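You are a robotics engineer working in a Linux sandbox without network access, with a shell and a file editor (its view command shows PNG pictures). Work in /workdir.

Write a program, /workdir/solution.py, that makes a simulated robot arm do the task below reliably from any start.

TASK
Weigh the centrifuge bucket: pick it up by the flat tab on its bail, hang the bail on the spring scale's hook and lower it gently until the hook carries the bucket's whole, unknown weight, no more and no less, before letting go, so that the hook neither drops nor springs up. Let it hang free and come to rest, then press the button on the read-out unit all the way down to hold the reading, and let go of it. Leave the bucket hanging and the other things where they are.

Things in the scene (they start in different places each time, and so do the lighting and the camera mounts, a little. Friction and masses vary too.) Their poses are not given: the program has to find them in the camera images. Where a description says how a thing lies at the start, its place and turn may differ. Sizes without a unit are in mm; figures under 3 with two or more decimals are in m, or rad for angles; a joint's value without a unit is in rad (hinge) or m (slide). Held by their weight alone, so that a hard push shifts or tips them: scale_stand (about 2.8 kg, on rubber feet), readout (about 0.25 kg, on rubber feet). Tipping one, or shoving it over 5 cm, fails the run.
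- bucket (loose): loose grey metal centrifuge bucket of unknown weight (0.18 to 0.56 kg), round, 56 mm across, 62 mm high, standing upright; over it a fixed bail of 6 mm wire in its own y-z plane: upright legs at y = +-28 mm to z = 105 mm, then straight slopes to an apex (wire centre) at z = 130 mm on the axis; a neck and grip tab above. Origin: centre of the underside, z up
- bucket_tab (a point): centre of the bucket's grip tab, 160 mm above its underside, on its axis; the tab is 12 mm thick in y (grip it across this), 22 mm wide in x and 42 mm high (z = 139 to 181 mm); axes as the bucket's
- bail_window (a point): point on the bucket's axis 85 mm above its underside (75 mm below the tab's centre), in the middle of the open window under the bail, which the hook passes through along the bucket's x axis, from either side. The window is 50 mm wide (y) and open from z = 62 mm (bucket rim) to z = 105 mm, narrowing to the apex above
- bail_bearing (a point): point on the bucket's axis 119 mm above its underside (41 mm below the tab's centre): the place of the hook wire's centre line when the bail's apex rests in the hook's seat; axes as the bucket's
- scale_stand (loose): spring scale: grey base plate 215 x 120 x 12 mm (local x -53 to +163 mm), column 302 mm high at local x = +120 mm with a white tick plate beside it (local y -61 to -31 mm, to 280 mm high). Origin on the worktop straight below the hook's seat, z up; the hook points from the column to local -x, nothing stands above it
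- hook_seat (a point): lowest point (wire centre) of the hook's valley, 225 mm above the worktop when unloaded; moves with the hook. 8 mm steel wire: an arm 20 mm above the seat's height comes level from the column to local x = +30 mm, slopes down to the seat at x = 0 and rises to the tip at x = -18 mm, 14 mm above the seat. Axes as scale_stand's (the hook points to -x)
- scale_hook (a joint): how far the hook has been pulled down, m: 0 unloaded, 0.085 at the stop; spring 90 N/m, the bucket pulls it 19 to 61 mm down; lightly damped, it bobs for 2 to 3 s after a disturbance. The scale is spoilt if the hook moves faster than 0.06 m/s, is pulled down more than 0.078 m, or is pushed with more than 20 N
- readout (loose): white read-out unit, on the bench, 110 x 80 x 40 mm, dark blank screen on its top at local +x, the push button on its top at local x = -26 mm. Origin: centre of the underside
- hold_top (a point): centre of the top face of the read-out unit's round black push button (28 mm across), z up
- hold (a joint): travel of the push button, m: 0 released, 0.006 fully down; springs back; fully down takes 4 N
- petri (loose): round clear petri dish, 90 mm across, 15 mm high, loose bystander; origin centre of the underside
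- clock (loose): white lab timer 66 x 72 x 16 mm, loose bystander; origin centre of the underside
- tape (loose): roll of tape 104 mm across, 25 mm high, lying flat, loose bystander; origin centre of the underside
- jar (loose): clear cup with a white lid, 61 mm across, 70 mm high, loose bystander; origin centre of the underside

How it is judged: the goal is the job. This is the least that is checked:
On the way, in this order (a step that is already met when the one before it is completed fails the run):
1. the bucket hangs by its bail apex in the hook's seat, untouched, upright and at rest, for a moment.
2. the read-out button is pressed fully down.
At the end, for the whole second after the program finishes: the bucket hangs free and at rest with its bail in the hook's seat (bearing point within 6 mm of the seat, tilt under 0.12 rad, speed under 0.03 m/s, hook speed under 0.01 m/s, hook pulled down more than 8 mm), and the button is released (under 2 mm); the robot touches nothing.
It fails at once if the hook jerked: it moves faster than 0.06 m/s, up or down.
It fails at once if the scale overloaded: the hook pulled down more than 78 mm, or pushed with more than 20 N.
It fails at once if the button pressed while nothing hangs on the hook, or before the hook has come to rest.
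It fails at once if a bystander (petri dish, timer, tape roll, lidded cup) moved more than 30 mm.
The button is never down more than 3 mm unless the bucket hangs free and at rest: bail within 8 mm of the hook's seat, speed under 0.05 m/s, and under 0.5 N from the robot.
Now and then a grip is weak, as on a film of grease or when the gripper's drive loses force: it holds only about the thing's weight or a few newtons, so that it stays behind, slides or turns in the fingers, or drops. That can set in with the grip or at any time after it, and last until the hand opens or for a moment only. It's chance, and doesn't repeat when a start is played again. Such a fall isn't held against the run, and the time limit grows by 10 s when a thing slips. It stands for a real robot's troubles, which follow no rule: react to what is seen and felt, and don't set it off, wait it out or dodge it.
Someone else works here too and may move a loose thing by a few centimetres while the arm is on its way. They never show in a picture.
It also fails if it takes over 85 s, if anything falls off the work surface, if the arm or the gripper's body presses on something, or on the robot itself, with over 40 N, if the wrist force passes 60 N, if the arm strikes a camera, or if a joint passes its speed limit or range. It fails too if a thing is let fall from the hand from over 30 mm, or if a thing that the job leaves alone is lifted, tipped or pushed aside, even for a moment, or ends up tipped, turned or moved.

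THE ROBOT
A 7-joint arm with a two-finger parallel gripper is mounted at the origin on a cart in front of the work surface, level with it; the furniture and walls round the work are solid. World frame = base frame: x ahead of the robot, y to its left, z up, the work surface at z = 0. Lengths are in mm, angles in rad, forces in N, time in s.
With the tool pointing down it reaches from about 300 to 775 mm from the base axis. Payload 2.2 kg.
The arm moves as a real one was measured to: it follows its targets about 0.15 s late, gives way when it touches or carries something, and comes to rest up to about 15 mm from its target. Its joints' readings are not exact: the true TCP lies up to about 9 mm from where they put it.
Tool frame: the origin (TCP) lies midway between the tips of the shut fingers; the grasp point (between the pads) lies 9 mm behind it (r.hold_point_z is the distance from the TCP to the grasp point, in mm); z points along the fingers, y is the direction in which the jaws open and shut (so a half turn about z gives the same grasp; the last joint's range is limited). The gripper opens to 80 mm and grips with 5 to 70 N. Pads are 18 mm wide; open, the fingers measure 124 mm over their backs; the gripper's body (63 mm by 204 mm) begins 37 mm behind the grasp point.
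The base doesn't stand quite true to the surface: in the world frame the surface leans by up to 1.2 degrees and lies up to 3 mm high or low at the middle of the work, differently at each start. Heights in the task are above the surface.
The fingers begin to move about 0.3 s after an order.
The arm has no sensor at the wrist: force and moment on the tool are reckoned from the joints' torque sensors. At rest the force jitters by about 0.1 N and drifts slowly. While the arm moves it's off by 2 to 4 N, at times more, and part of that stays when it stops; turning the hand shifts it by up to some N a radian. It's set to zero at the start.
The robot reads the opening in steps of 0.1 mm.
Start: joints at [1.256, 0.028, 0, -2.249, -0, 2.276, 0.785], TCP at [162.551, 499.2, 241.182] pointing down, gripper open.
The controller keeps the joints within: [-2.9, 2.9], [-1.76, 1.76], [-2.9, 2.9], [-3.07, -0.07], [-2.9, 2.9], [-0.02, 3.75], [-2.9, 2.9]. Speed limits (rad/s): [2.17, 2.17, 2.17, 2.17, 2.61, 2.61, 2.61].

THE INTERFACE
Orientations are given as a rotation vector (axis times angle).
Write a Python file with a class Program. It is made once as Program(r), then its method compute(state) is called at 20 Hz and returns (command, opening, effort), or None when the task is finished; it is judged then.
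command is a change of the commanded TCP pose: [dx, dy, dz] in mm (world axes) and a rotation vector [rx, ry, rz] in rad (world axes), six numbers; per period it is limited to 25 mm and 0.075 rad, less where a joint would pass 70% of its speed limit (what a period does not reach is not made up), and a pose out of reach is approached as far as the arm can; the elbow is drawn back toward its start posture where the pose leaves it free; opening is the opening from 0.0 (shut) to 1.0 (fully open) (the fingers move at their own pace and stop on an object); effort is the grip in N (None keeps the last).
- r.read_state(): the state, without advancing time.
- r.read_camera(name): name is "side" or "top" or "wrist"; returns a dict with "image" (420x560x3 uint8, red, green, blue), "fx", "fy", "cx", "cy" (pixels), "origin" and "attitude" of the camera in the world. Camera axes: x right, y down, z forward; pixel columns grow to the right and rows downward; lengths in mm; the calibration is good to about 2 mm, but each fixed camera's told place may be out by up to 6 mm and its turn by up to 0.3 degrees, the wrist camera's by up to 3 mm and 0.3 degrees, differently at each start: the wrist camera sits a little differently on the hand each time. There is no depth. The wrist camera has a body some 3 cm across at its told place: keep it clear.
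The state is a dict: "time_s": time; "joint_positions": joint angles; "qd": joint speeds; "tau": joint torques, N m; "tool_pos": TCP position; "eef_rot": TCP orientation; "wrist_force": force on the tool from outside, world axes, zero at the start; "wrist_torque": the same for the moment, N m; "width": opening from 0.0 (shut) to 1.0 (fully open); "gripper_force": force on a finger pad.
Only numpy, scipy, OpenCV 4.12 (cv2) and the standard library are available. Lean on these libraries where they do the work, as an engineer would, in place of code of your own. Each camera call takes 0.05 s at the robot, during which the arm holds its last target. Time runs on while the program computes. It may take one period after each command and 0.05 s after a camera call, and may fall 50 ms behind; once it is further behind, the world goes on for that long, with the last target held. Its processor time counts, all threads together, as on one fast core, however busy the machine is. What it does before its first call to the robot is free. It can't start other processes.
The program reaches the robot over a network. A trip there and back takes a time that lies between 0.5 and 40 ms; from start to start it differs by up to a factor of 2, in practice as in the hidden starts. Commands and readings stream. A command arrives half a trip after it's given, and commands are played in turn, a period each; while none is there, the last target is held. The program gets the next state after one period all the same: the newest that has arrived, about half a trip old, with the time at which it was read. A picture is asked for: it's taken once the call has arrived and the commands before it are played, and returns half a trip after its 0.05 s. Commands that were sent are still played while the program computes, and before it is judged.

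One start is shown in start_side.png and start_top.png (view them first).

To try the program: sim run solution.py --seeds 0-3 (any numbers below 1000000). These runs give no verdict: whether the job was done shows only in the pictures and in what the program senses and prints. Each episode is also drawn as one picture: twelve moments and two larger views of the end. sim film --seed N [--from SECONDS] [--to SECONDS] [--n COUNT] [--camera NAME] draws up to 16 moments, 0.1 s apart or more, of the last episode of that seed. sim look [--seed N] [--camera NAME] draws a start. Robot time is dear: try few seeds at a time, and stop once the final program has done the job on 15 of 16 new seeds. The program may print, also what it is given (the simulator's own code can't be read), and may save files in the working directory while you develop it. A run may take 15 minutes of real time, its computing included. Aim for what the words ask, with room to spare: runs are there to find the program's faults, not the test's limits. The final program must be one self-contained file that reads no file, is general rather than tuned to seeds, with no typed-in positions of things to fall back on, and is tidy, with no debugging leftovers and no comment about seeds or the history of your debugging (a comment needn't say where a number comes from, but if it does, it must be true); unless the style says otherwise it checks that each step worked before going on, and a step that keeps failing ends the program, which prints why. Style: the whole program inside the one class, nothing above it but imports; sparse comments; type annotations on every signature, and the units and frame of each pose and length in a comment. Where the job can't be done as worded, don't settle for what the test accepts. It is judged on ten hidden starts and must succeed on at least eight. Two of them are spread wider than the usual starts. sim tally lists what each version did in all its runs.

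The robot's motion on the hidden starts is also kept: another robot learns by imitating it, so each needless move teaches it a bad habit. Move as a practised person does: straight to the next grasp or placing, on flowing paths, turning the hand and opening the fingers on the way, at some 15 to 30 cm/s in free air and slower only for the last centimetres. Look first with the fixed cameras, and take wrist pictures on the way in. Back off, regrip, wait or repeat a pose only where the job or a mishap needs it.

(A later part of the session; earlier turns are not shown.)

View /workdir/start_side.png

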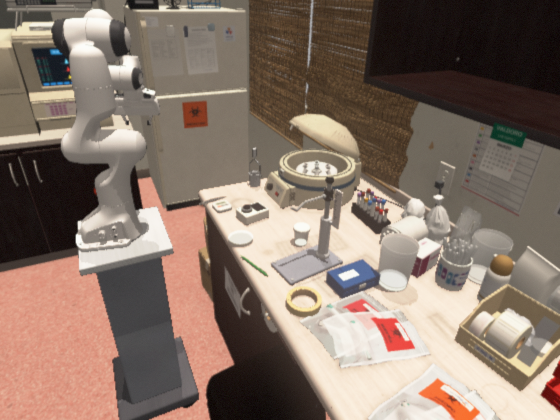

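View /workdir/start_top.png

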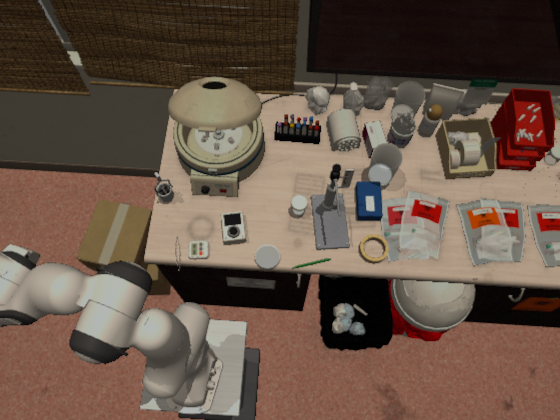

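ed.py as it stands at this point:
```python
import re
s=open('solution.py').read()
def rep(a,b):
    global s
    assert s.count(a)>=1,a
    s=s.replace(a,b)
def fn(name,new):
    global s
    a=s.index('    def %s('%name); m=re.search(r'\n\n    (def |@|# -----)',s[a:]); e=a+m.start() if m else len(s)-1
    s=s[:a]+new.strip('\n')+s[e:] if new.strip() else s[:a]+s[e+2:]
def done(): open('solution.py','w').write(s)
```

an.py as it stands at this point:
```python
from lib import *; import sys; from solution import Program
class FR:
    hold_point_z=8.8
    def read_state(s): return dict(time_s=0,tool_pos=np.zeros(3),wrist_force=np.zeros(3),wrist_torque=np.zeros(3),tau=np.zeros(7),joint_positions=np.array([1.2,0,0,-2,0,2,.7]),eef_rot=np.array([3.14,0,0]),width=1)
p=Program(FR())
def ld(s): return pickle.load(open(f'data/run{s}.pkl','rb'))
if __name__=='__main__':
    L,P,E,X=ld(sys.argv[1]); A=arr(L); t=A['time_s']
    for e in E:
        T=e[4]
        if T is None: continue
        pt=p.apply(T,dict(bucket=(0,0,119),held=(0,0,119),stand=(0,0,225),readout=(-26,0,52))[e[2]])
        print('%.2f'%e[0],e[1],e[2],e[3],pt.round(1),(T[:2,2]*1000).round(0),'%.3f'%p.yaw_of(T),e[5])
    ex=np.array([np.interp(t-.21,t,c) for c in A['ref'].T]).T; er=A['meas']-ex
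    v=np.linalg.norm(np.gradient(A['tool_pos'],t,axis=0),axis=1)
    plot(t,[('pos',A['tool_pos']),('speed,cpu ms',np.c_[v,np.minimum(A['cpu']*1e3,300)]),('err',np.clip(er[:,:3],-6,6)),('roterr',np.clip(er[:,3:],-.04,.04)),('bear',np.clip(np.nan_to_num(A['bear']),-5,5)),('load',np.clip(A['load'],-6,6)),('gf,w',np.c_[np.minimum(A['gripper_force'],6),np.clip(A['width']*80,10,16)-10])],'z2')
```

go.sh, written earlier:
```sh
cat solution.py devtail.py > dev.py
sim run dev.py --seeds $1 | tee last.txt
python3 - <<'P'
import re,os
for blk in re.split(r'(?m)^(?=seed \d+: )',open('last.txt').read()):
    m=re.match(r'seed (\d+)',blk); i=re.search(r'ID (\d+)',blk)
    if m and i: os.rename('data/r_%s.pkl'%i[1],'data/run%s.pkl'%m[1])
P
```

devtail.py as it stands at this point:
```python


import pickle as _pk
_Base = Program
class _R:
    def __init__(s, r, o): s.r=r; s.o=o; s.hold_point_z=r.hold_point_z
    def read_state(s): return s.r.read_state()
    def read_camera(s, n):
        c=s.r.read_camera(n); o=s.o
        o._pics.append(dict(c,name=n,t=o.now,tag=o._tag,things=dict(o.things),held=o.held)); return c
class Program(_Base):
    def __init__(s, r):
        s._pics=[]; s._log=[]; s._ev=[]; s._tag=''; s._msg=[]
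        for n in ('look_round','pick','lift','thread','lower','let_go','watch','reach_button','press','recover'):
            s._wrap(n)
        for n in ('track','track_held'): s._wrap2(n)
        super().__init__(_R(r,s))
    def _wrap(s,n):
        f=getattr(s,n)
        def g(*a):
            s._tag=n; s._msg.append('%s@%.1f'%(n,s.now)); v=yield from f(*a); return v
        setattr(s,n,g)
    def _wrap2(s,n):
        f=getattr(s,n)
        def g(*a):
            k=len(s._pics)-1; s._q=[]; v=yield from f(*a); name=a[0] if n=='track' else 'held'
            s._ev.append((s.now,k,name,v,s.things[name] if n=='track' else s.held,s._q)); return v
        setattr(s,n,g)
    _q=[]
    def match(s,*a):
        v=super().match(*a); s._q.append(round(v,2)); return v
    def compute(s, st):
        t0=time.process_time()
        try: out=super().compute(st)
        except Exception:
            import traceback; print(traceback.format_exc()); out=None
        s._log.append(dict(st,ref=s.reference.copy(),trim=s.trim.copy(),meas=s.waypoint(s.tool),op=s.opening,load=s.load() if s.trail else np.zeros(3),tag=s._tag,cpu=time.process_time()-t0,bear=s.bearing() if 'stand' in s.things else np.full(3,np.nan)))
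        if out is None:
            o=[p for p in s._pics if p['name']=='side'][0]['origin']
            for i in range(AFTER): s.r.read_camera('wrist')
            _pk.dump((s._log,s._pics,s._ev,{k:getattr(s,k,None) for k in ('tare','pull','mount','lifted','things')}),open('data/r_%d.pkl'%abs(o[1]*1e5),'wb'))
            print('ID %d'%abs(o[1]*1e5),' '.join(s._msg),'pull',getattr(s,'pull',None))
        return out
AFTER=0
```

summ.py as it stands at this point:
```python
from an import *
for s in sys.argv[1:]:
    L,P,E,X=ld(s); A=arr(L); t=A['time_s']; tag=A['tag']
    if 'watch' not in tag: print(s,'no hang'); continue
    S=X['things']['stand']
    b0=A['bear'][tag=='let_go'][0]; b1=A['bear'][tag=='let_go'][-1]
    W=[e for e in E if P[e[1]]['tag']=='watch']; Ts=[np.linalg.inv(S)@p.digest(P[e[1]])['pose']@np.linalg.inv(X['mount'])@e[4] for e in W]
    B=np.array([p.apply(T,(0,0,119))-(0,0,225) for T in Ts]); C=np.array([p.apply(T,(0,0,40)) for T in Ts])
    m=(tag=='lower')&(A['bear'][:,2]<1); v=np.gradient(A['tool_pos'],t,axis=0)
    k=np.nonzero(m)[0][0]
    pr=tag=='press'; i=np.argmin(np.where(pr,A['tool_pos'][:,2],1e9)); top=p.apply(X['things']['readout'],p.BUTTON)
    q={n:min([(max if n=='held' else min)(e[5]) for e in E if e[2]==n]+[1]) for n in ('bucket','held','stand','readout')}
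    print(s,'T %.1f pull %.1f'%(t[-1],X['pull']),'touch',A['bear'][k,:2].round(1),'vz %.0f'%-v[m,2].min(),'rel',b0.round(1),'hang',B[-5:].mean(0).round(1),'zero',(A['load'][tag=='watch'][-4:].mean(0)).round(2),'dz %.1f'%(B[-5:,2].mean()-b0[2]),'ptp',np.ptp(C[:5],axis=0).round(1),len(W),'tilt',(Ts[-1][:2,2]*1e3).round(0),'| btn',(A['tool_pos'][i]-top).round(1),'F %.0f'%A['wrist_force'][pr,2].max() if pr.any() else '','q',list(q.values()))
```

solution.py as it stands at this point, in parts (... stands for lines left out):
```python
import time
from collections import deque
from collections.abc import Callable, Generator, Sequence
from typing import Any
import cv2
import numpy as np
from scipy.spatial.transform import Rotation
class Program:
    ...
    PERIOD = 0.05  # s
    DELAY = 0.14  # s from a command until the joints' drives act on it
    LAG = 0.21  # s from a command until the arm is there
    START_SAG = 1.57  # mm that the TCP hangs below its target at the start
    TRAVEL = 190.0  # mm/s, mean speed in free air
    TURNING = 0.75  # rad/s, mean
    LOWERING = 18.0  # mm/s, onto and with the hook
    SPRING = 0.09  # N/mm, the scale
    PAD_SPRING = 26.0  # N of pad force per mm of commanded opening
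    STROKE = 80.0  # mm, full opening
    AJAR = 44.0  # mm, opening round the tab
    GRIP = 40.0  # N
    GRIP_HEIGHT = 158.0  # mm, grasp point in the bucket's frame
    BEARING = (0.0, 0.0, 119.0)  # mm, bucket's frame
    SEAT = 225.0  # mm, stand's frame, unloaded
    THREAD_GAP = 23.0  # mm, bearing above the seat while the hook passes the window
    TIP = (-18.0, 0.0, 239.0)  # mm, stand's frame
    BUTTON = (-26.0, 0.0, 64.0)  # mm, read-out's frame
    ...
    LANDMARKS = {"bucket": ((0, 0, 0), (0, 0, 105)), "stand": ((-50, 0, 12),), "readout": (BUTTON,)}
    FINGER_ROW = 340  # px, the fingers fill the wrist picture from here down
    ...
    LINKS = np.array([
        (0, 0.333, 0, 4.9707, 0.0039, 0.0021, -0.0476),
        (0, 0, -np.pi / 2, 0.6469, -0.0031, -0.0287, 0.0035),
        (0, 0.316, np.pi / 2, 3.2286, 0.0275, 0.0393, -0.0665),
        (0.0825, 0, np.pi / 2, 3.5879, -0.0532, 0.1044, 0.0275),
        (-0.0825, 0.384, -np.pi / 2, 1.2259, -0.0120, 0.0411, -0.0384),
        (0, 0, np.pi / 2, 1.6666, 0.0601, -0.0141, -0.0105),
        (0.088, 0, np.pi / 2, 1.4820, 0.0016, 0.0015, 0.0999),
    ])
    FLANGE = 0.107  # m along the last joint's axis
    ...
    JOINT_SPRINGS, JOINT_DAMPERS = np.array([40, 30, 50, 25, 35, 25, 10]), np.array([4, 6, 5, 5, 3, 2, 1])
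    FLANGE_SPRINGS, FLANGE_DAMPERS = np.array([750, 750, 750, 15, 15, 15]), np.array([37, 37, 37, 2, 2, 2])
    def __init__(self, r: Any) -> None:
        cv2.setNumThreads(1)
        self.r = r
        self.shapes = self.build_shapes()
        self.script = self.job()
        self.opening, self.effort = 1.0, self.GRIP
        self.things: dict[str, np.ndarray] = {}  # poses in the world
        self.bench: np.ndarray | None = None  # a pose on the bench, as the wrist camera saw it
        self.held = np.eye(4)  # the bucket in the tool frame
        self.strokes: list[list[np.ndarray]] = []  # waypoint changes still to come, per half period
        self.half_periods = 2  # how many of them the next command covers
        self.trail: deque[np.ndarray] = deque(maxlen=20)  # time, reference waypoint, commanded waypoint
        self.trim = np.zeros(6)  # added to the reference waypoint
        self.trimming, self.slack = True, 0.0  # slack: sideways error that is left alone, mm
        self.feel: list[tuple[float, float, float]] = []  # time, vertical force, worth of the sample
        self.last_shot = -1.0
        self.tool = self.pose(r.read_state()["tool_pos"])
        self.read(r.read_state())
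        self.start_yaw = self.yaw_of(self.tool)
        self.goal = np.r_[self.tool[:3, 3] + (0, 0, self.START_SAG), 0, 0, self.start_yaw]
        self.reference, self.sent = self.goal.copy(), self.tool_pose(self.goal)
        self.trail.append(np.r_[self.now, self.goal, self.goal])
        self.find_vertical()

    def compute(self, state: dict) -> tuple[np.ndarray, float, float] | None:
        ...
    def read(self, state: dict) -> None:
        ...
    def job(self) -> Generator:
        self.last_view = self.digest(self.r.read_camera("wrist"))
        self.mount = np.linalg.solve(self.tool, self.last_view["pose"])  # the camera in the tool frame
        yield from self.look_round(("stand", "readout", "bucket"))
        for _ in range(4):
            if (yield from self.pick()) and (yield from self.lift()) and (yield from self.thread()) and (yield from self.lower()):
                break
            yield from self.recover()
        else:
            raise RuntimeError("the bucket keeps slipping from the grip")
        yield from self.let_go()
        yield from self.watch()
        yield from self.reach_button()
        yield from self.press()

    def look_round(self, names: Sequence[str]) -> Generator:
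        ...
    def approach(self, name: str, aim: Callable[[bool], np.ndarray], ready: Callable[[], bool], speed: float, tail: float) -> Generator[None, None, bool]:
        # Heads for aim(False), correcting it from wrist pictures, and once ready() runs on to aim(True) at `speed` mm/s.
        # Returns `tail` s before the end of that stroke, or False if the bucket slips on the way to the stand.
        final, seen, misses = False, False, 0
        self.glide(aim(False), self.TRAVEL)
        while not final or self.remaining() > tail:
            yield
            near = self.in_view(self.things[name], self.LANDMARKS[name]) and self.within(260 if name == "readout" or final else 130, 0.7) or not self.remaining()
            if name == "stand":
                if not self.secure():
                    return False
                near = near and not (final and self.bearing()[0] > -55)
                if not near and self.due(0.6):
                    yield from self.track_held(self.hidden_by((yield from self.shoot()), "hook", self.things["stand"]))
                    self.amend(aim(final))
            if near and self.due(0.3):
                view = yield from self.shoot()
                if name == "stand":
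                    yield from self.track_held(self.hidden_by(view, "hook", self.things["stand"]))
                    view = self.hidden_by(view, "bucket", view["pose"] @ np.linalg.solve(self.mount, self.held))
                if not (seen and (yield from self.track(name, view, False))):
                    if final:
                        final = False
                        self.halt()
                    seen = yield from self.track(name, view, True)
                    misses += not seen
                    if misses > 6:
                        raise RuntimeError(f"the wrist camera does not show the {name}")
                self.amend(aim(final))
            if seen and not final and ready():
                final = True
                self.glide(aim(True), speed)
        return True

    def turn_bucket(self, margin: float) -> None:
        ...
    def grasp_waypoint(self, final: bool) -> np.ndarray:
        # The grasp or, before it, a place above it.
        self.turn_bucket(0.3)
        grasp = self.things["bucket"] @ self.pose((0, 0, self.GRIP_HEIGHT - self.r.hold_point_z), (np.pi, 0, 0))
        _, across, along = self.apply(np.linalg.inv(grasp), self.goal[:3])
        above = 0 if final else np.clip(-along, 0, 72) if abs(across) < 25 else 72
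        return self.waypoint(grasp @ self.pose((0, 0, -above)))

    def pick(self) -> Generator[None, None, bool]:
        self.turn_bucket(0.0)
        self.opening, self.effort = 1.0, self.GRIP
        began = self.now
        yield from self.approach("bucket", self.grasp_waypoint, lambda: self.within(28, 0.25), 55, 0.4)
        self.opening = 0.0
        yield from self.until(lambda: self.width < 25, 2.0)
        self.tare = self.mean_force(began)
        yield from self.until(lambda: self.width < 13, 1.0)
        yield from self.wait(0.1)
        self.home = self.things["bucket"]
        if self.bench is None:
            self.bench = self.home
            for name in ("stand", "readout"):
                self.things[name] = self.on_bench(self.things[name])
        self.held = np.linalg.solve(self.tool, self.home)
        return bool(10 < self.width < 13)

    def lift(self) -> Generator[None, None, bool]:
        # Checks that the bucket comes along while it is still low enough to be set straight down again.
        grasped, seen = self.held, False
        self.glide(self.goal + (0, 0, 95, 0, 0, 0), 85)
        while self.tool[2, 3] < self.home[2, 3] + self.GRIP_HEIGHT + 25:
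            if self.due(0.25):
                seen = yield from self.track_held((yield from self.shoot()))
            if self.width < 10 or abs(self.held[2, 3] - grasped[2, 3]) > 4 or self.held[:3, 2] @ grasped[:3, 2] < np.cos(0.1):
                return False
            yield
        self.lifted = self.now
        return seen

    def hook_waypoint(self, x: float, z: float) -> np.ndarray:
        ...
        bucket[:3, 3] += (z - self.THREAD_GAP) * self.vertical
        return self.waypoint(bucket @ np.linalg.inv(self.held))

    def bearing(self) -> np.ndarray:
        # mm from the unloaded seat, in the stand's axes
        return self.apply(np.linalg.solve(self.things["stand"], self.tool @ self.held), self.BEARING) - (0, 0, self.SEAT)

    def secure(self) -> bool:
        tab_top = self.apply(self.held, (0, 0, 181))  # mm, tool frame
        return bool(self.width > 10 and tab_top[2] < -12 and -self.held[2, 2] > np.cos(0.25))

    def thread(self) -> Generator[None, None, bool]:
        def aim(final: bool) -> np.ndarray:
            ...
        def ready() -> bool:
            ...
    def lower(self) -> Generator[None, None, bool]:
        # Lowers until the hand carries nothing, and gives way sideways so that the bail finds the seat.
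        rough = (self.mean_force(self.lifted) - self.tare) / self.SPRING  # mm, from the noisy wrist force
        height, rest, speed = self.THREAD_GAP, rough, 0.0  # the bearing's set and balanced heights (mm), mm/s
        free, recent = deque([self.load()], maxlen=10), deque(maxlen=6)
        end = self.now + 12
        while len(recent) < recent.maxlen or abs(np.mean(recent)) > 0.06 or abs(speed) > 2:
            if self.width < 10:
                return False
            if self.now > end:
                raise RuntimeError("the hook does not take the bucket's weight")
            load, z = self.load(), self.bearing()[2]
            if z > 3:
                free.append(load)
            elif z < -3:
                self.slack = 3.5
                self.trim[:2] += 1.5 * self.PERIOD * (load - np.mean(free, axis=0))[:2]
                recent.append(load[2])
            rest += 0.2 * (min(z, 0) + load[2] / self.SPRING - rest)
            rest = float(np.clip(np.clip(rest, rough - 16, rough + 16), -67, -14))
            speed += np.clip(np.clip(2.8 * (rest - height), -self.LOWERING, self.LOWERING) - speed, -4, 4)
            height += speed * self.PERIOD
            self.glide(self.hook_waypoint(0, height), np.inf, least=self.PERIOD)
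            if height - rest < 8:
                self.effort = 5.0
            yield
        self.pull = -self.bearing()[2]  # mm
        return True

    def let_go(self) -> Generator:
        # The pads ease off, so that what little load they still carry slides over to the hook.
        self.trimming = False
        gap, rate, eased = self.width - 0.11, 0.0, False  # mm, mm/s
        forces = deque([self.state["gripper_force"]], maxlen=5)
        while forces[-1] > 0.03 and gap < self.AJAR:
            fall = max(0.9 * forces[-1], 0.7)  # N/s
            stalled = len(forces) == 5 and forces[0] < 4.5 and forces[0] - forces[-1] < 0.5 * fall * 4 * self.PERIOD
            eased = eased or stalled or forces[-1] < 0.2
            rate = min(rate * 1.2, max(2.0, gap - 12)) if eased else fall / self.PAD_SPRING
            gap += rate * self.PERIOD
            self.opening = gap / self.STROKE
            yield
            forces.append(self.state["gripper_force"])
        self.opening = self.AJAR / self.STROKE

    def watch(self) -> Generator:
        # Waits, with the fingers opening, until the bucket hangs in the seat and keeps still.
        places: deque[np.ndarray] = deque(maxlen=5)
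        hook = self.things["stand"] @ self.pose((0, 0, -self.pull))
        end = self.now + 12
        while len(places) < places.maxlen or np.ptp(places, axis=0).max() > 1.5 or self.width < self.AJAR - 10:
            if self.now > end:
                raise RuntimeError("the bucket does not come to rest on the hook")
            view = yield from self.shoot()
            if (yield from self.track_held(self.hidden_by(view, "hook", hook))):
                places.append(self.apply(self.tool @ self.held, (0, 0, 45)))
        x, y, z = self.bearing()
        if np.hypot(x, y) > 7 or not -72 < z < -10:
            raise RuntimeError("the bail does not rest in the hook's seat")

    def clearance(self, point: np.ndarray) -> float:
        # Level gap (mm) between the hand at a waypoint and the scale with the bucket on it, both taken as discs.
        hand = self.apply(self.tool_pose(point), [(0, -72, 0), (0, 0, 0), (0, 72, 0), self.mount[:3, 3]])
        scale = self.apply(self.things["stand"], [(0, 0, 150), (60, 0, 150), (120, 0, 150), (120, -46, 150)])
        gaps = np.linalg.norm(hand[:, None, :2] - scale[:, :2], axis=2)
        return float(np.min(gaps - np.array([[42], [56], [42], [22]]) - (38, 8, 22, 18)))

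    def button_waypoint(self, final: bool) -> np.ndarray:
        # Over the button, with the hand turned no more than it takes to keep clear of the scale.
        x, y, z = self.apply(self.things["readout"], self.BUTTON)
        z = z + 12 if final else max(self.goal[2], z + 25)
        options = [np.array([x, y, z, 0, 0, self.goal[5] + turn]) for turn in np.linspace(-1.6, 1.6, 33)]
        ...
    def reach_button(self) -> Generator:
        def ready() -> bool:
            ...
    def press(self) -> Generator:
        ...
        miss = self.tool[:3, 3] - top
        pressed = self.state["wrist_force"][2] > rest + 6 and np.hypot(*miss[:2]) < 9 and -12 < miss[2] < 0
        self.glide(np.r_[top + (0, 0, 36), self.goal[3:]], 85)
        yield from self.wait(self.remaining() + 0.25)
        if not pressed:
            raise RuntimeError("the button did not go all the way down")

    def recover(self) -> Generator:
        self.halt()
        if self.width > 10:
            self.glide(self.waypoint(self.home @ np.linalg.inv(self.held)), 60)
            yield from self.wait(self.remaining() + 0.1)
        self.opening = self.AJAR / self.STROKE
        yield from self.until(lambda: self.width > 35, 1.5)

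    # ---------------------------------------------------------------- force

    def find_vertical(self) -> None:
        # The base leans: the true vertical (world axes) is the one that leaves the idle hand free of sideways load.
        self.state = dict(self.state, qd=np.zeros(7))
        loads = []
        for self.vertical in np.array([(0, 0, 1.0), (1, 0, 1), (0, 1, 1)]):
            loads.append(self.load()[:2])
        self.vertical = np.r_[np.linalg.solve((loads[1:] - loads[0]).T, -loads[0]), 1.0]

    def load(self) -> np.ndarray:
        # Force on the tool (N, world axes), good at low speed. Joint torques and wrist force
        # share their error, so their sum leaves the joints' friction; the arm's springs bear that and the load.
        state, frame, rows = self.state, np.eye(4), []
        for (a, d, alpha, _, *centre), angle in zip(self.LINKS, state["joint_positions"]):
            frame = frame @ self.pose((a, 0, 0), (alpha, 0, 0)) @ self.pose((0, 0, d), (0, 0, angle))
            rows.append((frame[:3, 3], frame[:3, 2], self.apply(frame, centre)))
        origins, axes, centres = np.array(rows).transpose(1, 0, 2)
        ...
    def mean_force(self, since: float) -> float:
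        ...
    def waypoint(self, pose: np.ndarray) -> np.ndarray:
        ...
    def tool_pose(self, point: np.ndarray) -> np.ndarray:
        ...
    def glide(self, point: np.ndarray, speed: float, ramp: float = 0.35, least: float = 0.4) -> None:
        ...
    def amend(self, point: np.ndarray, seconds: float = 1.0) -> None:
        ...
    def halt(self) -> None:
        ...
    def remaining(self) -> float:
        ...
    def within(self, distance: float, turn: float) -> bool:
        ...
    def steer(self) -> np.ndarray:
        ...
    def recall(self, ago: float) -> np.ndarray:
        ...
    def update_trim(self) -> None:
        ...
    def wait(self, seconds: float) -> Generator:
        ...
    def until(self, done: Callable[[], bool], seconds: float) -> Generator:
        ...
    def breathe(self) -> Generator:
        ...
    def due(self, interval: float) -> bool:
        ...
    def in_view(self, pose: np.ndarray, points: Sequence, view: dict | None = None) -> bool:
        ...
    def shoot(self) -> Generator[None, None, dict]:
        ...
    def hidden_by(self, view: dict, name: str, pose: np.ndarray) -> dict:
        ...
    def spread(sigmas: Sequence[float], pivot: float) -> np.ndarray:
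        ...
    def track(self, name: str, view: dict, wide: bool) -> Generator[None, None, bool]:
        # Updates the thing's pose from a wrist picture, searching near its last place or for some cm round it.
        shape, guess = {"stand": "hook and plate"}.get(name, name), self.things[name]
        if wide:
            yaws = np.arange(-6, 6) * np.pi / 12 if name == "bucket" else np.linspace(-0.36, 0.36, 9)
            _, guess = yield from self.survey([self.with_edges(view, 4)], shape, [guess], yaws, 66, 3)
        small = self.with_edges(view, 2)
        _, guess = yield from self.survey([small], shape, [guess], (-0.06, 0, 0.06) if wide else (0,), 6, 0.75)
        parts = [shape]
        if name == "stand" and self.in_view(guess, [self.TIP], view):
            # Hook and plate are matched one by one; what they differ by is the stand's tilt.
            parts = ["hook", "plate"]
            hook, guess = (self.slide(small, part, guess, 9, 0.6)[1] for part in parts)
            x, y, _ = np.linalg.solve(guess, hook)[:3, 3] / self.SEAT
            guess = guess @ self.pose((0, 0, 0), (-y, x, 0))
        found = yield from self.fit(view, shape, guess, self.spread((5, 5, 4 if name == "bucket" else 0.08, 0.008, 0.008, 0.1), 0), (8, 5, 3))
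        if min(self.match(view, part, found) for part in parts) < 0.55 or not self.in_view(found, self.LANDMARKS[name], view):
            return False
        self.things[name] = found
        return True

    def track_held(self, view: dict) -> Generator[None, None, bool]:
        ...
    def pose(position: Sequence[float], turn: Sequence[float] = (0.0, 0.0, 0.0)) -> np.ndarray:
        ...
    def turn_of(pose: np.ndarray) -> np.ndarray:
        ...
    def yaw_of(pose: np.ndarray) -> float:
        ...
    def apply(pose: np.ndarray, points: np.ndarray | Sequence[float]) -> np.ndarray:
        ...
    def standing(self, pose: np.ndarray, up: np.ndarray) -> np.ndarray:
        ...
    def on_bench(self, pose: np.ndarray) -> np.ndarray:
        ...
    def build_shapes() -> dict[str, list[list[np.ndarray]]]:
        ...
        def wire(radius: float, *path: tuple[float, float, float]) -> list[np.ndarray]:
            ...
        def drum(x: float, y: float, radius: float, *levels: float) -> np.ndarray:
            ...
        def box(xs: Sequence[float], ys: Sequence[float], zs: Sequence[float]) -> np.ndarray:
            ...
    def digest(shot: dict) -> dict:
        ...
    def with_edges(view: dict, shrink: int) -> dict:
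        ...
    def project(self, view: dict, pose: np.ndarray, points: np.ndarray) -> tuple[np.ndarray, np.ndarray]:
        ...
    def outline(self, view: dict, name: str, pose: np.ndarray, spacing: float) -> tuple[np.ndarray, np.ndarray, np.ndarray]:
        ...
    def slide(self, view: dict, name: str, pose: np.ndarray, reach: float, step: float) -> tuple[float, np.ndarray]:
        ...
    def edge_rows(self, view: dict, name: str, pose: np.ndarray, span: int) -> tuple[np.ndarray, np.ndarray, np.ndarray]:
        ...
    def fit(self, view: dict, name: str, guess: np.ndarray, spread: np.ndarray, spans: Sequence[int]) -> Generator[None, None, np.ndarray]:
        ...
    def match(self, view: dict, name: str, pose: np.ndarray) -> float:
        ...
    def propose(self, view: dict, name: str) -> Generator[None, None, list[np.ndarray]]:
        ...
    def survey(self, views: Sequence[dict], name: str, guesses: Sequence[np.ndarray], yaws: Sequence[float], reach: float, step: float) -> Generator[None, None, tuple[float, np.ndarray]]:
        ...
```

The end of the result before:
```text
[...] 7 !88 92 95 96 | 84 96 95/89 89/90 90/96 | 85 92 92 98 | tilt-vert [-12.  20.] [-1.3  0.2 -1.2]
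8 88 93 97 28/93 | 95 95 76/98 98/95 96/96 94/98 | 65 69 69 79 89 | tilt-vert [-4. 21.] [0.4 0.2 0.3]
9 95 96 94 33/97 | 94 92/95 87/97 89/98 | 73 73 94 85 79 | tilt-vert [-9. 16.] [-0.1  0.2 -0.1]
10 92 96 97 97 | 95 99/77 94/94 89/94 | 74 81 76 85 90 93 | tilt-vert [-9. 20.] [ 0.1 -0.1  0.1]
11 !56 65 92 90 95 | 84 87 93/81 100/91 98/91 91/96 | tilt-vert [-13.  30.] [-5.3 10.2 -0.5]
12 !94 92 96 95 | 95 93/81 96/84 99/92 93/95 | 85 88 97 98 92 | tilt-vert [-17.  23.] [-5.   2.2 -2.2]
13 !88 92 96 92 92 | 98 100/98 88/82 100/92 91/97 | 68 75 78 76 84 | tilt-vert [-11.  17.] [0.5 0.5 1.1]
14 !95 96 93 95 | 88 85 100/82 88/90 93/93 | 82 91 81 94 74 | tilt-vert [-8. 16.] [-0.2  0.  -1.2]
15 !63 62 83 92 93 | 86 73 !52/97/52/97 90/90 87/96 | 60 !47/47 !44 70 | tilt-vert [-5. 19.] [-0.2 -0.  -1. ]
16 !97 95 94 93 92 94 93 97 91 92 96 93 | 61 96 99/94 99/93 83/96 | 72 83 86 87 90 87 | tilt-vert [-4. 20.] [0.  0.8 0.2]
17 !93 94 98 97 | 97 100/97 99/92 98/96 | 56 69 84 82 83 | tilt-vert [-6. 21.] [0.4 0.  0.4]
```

```bash
cd /workdir; python3 - <<'E'
from ed import *
rep('4 if name == "bucket" else 0.08','0.08 if name == "stand" else 4')
rep("for part in parts) < 0.55","for part in parts) < 0.55")
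rep('''        for _ in range(4):
            if (yield from self.pick()) and (yield from self.lift()) and (yield from self.thread()) and (yield from self.lower()):
                break
            yield from self.recover()
        else:
            raise RuntimeError("the bucket keeps slipping from the grip")
        yield from self.let_go()
''','''        for _ in range(4):
            yield from self.pick()
            if (yield from self.lift()) and (yield from self.thread()) and (yield from self.lower()):
                yield from self.let_go()
                break
            self.halt()
            if self.width < 10 and self.over_hook(20):
                break
            yield from self.recover()
        else:
            raise RuntimeError("the bucket keeps slipping from the grip")
''')
rep("    def pick(self) -> Generator[None, None, bool]:","    def pick(self) -> Generator:")
rep('''        yield from self.approach("bucket", self.grasp_waypoint, lambda: self.within(28, 0.25), 55, 0.4)
''','''        if not (yield from self.fetch()):
            self.glide(np.r_[self.goal[:2], self.start[2] + 80, 0, 0, self.goal[5]], self.TRAVEL)
            self.glide(np.r_[self.start[:2], self.goal[2:5], self.start[5]], self.TRAVEL)
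            yield from self.wait(self.remaining())
            yield from self.look_round(("readout", "bucket"))
            self.turn_bucket(0.0)
            if not (yield from self.fetch()):
                raise RuntimeError("no upright bucket is to be seen")
''')
rep('''    def pick(self)''','''    def fetch(self) -> Generator[None, None, bool]:
        return (yield from self.approach("bucket", self.grasp_waypoint, lambda: self.within(28, 0.25), 55, 0.4))

    def pick(self)''')
rep("        return bool(10 < self.width < 13)\n","")
rep('''        grasped, seen = self.held, False
''','''        grasped, seen = self.held, False
        if not 10 < self.width < 13:
            return False
''')
rep('''                    if misses > 6:
''','''                    if misses > 5 and name == "bucket":
                        return False
                    if misses > 5:
''')
rep("        self.start_yaw = self.yaw_of(self.tool)\n        self.goal = np.r_[self.tool[:3, 3] + (0, 0, self.START_SAG), 0, 0, self.start_yaw]","        self.start = self.goal = np.r_[self.tool[:3, 3] + (0, 0, self.START_SAG), 0, 0, self.yaw_of(self.tool)]")
rep("self.start_yaw","self.start[5]")
rep('''    def secure(self)''','''    def over_hook(self, reach: float) -> bool:
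        x, y, _ = self.bearing()
        return bool(x > -reach and abs(y) < 30)

    def secure(self)''')
fn('recover','''
    def recover(self) -> Generator:
        # Sets a slipping bucket down where it stood, or notes where it has fallen, and opens the hand.
        def go(point: np.ndarray, speed: float, tail: float) -> Generator:
            if self.width > 10:
                self.glide(point, speed)
                yield from self.until(lambda: self.remaining() <= tail or self.width < 10 or self.state["wrist_force"][2] > self.tare + 5, 10)

        if self.over_hook(60):
            yield from go(self.hook_waypoint(-78, self.THREAD_GAP), 70, 0.2)
        place = self.waypoint(self.home @ np.linalg.inv(self.held))
        if np.linalg.norm((place - self.goal)[:2]) > 25:
            yield from go(np.r_[place[:2], self.goal[2], place[3:]], self.TRAVEL, 0.3)
        yield from go(place, 70, 0.0)
        self.halt()
        self.things["bucket"] = self.on_bench(self.tool @ self.held)
        self.opening, self.slack = 1.0, 0.0
        yield from self.until(lambda: self.width > 30, 1.5)
        if self.clearance(self.grasp_waypoint(True), False) < -12:
            raise RuntimeError("the bucket has fallen where the scale is in the hand's way")
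''')
fn('watch','''
    def watch(self) -> Generator:
        # Waits, with the fingers opening, until the bucket hangs in the seat and keeps still.
        self.opening = self.AJAR / self.STROKE
        stand = self.things["stand"]
        places: deque[np.ndarray] = deque(maxlen=5)  # of the bucket's body
        end = self.now + 15
        while len(places) < places.maxlen or np.ptp(places, axis=0).max() > 1.5 or self.width < self.AJAR - 10:
            if self.now > end:
                raise RuntimeError("the bucket does not come to rest on the hook")
            view = self.hidden_by((yield from self.shoot()), "hook", stand @ self.pose((0, 0, min(self.bearing()[2], 0))))
            if (yield from self.track_held(view)):
                places.append(self.apply(self.tool @ self.held, (0, 0, 45)))
            else:
                places.clear()
                hanging = [stand @ self.pose((0, 0, self.SEAT - self.BEARING[2] - pull)) for pull in range(18, 64, 3)]
                _, guess = yield from self.survey([self.with_edges(view, 2)], "bucket", hanging, (0,), 5, 1)
                self.held = np.linalg.solve(self.tool, guess)
        x, y, z = self.bearing()
        if np.hypot(x, y) > 7 or not -72 < z < -10:
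            raise RuntimeError("the bail does not rest in the hook's seat")
''')
rep("        self.opening = self.AJAR / self.STROKE\n\n    def watch","\n    def watch")
rep("        self.pull = -self.bearing()[2]  # mm\n","")
fn('clearance','''
    def clearance(self, point: np.ndarray, loaded: bool = True) -> float:
        # Level gap (mm) between the hand at a waypoint and the scale, with or without the bucket, both taken as discs.
        hand = self.apply(self.tool_pose(point), [(0, -72, 0), (0, 0, 0), (0, 72, 0), self.mount[:3, 3]])
        scale = self.apply(self.things["stand"], [(-8, 0, 150), (30, 0, 150), (70, 0, 150), (120, 0, 150), (120, -46, 150)])
        gaps = np.linalg.norm(hand[:, None, :2] - scale[:, :2], axis=2)
        return float(np.min(gaps - np.array([[42], [56 if loaded else 32], [42], [22]]) - (40 if loaded else 12, 8, 8, 22, 18)))
''')
done()
s=open('devtail.py').read()
s=s.replace("        s._log.append(dict(st,","""        if FAULT and out is not None and s._tag in ('thread','lower'):
            if not hasattr(s,'_tf'):
                s._tf=s.now+FAULT[int(abs(s._pics[2]['origin'][1])*1e3)%len(FAULT)]
            if s._tf<s.now<s._tf+.35: out=(out[0],13/80,out[2]); s._msg.append('DROP') if s._msg[-1]!='DROP' else 0
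        s._log.append(dict(st,""").replace("AFTER=0","AFTER=0\nFAULT=None").replace("'pull',getattr(s,'pull',None)","''")
open('devtail.py','w').write(s)
s=open('summ.py').read()
s=s.replace("X['pull']","-b0[2]").replace("if 'watch' not in tag:","if 'let_go' not in tag or 'press' not in tag:")
open('summ.py','w').write(s)
E
sed -i 's/^sim run/[ -n "$2" ] \&\& echo "FAULT=$2" >> dev.py\nsim run/' go.sh
bash go.sh 18-23 "[0.2,0.6,1.0,1.4]" | grep -v drawn; python3 summ.py $(seq 18 23)
```

```text
seed 18: ran (24.27 s, 0.65 s of it while the program computed)
  peaks (forces smoothed over 0.04 s; joint_speed as a share of its limit): {'wrist_N': 9.63, 'joint_speed': 0.35}; upsets: ['bucket was moved 35 mm at 3.4 s']
  printed:
    Stopped: no upright bucket is to be seen
    ID 128816638 look_round@0.0 pick@0.0 lift@6.3 thread@7.1 DROP recover@9.2 pick@9.9 look_round@16.3 
seed 19: ran (10.97 s, 0.56 s of it while the program computed)
  peaks (forces smoothed over 0.04 s; joint_speed as a share of its limit): {'wrist_N': 4.71, 'joint_speed': 0.37}
  printed:
    Stopped: the bucket has fallen where the scale is in the hand's way
    ID 127702522 look_round@0.0 pick@0.0 lift@6.5 thread@7.4 DROP recover@8.9 
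seed 20: ran (25.82 s, 1.02 s of it while the program computed)
  peaks (forces smoothed over 0.04 s; joint_speed as a share of its limit): {'wrist_N': 4.55, 'joint_speed': 0.52}; upsets: ['bucket was moved 26 mm at 3.8 s']
  printed:
    Stopped: no upright bucket is to be seen
    ID 128719896 look_round@0.0 pick@0.0 lift@6.4 thread@7.2 DROP recover@9.3 pick@10.0 look_round@17.1 
seed 21: ran (35.98 s, 1.08 s of it while the program computed)
  peaks (forces smoothed over 0.04 s; joint_speed as a share of its limit): {'wrist_N': 10.06, 'joint_speed': 0.44}
  printed:
    ID 126367729 look_round@0.0 pick@0.0 lift@4.9 thread@5.7 DROP recover@7.3 pick@8.0 look_round@13.4 lift@18.4 thread@19.2 lower@22.4 let_go@26.9 watch@28.6 reach_button@29.2 press@31.9 
seed 22: ran (22.7 s, 0.78 s of it while the program computed)
  peaks (forces smoothed over 0.04 s; joint_speed as a share of its limit): {'wrist_N': 6.43, 'joint_speed': 0.33}
  printed:
    Stopped: the fixed cameras do not show the bucket
    ID 129771984 look_round@0.0 pick@0.0 lift@6.1 recover@6.9 pick@7.6 lift@10.1 thread@10.9 DROP recover@13.4 pick@14.1 look_round@20.9 
seed 23: ran (17.92 s, 0.72 s of it while the program computed)
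  peaks (forces smoothed over 0.04 s; joint_speed as a share of its limit): {'wrist_N': 6.26, 'joint_speed': 0.31}; upsets: ['bucket was moved 27 mm at 2.9 s']
  printed:
    Stopped: the fixed cameras do not show the bucket
    ID 127682212 look_round@0.0 pick@0.0 lift@5.6 thread@6.5 DROP recover@8.6 pick@9.3 look_round@16.2 
6 run
18 no hang
19 no hang
20 no hang
21 T 34.7 pull 41.1 touch [-1.4  1.4] vz 21 rel [  1.5   2.3 -41.1] hang [  1.6   2.3 -41.4] zero [-0.49  0.26 -0.01] dz -0.2 ptp [0.3 0.4 0. ] 5 tilt [10.  2.] | btn [-1.4 -0.2 -6.1] F 10 q [0.28, 0.4, 0.79, 0.95]
22 no hang
23 no hang
```

```bash
cd /workdir; python3 -c "
from an import *
ims=[]
for s in range(18,24):
    L,P,E,X=ld(s); A=arr(L); t=A['time_s']; k=np.nonzero(A['tag']=='recover')[0]; k=k[np.r_[True,np.diff(k)>1]][-1]
    print(s,A['tool_pos'][k].round(0),np.linalg.norm(A['tool_pos'][k-3]-A['tool_pos'][k-5])*10)
    W=[q for q in P if q['t']>t[k] and q['name']=='wrist']; S=[q for q in P if q['t']>t[k] and q['name']!='wrist']
    z=P[0]['image']*0
    c=lambda q:cv2.resize(q['image'][130:310,150:390],(560,420),interpolation=cv2.INTER_CUBIC)
    ims+=[W[3]['image'] if W else z]+([c(q) for q in S[:2]] if S else [z,z])
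save(cv2.resize(grid(ims,3),None,fx=.8,fy=.8,interpolation=cv2.INTER_AREA))
"
```

View /workdir/pics/z.png

```text
18 [ 409. -287.  282.] 177.10340695576437
19 [ 548. -338.  274.] 142.75759150990663
20 [ 497. -413.  282.] 41.48779112285942
21 [463. -78. 268.] 232.50688658519329
22 [ 507. -324.  280.] 28.122154850100554
23 [ 491. -352.  284.] 150.30210487502296
```

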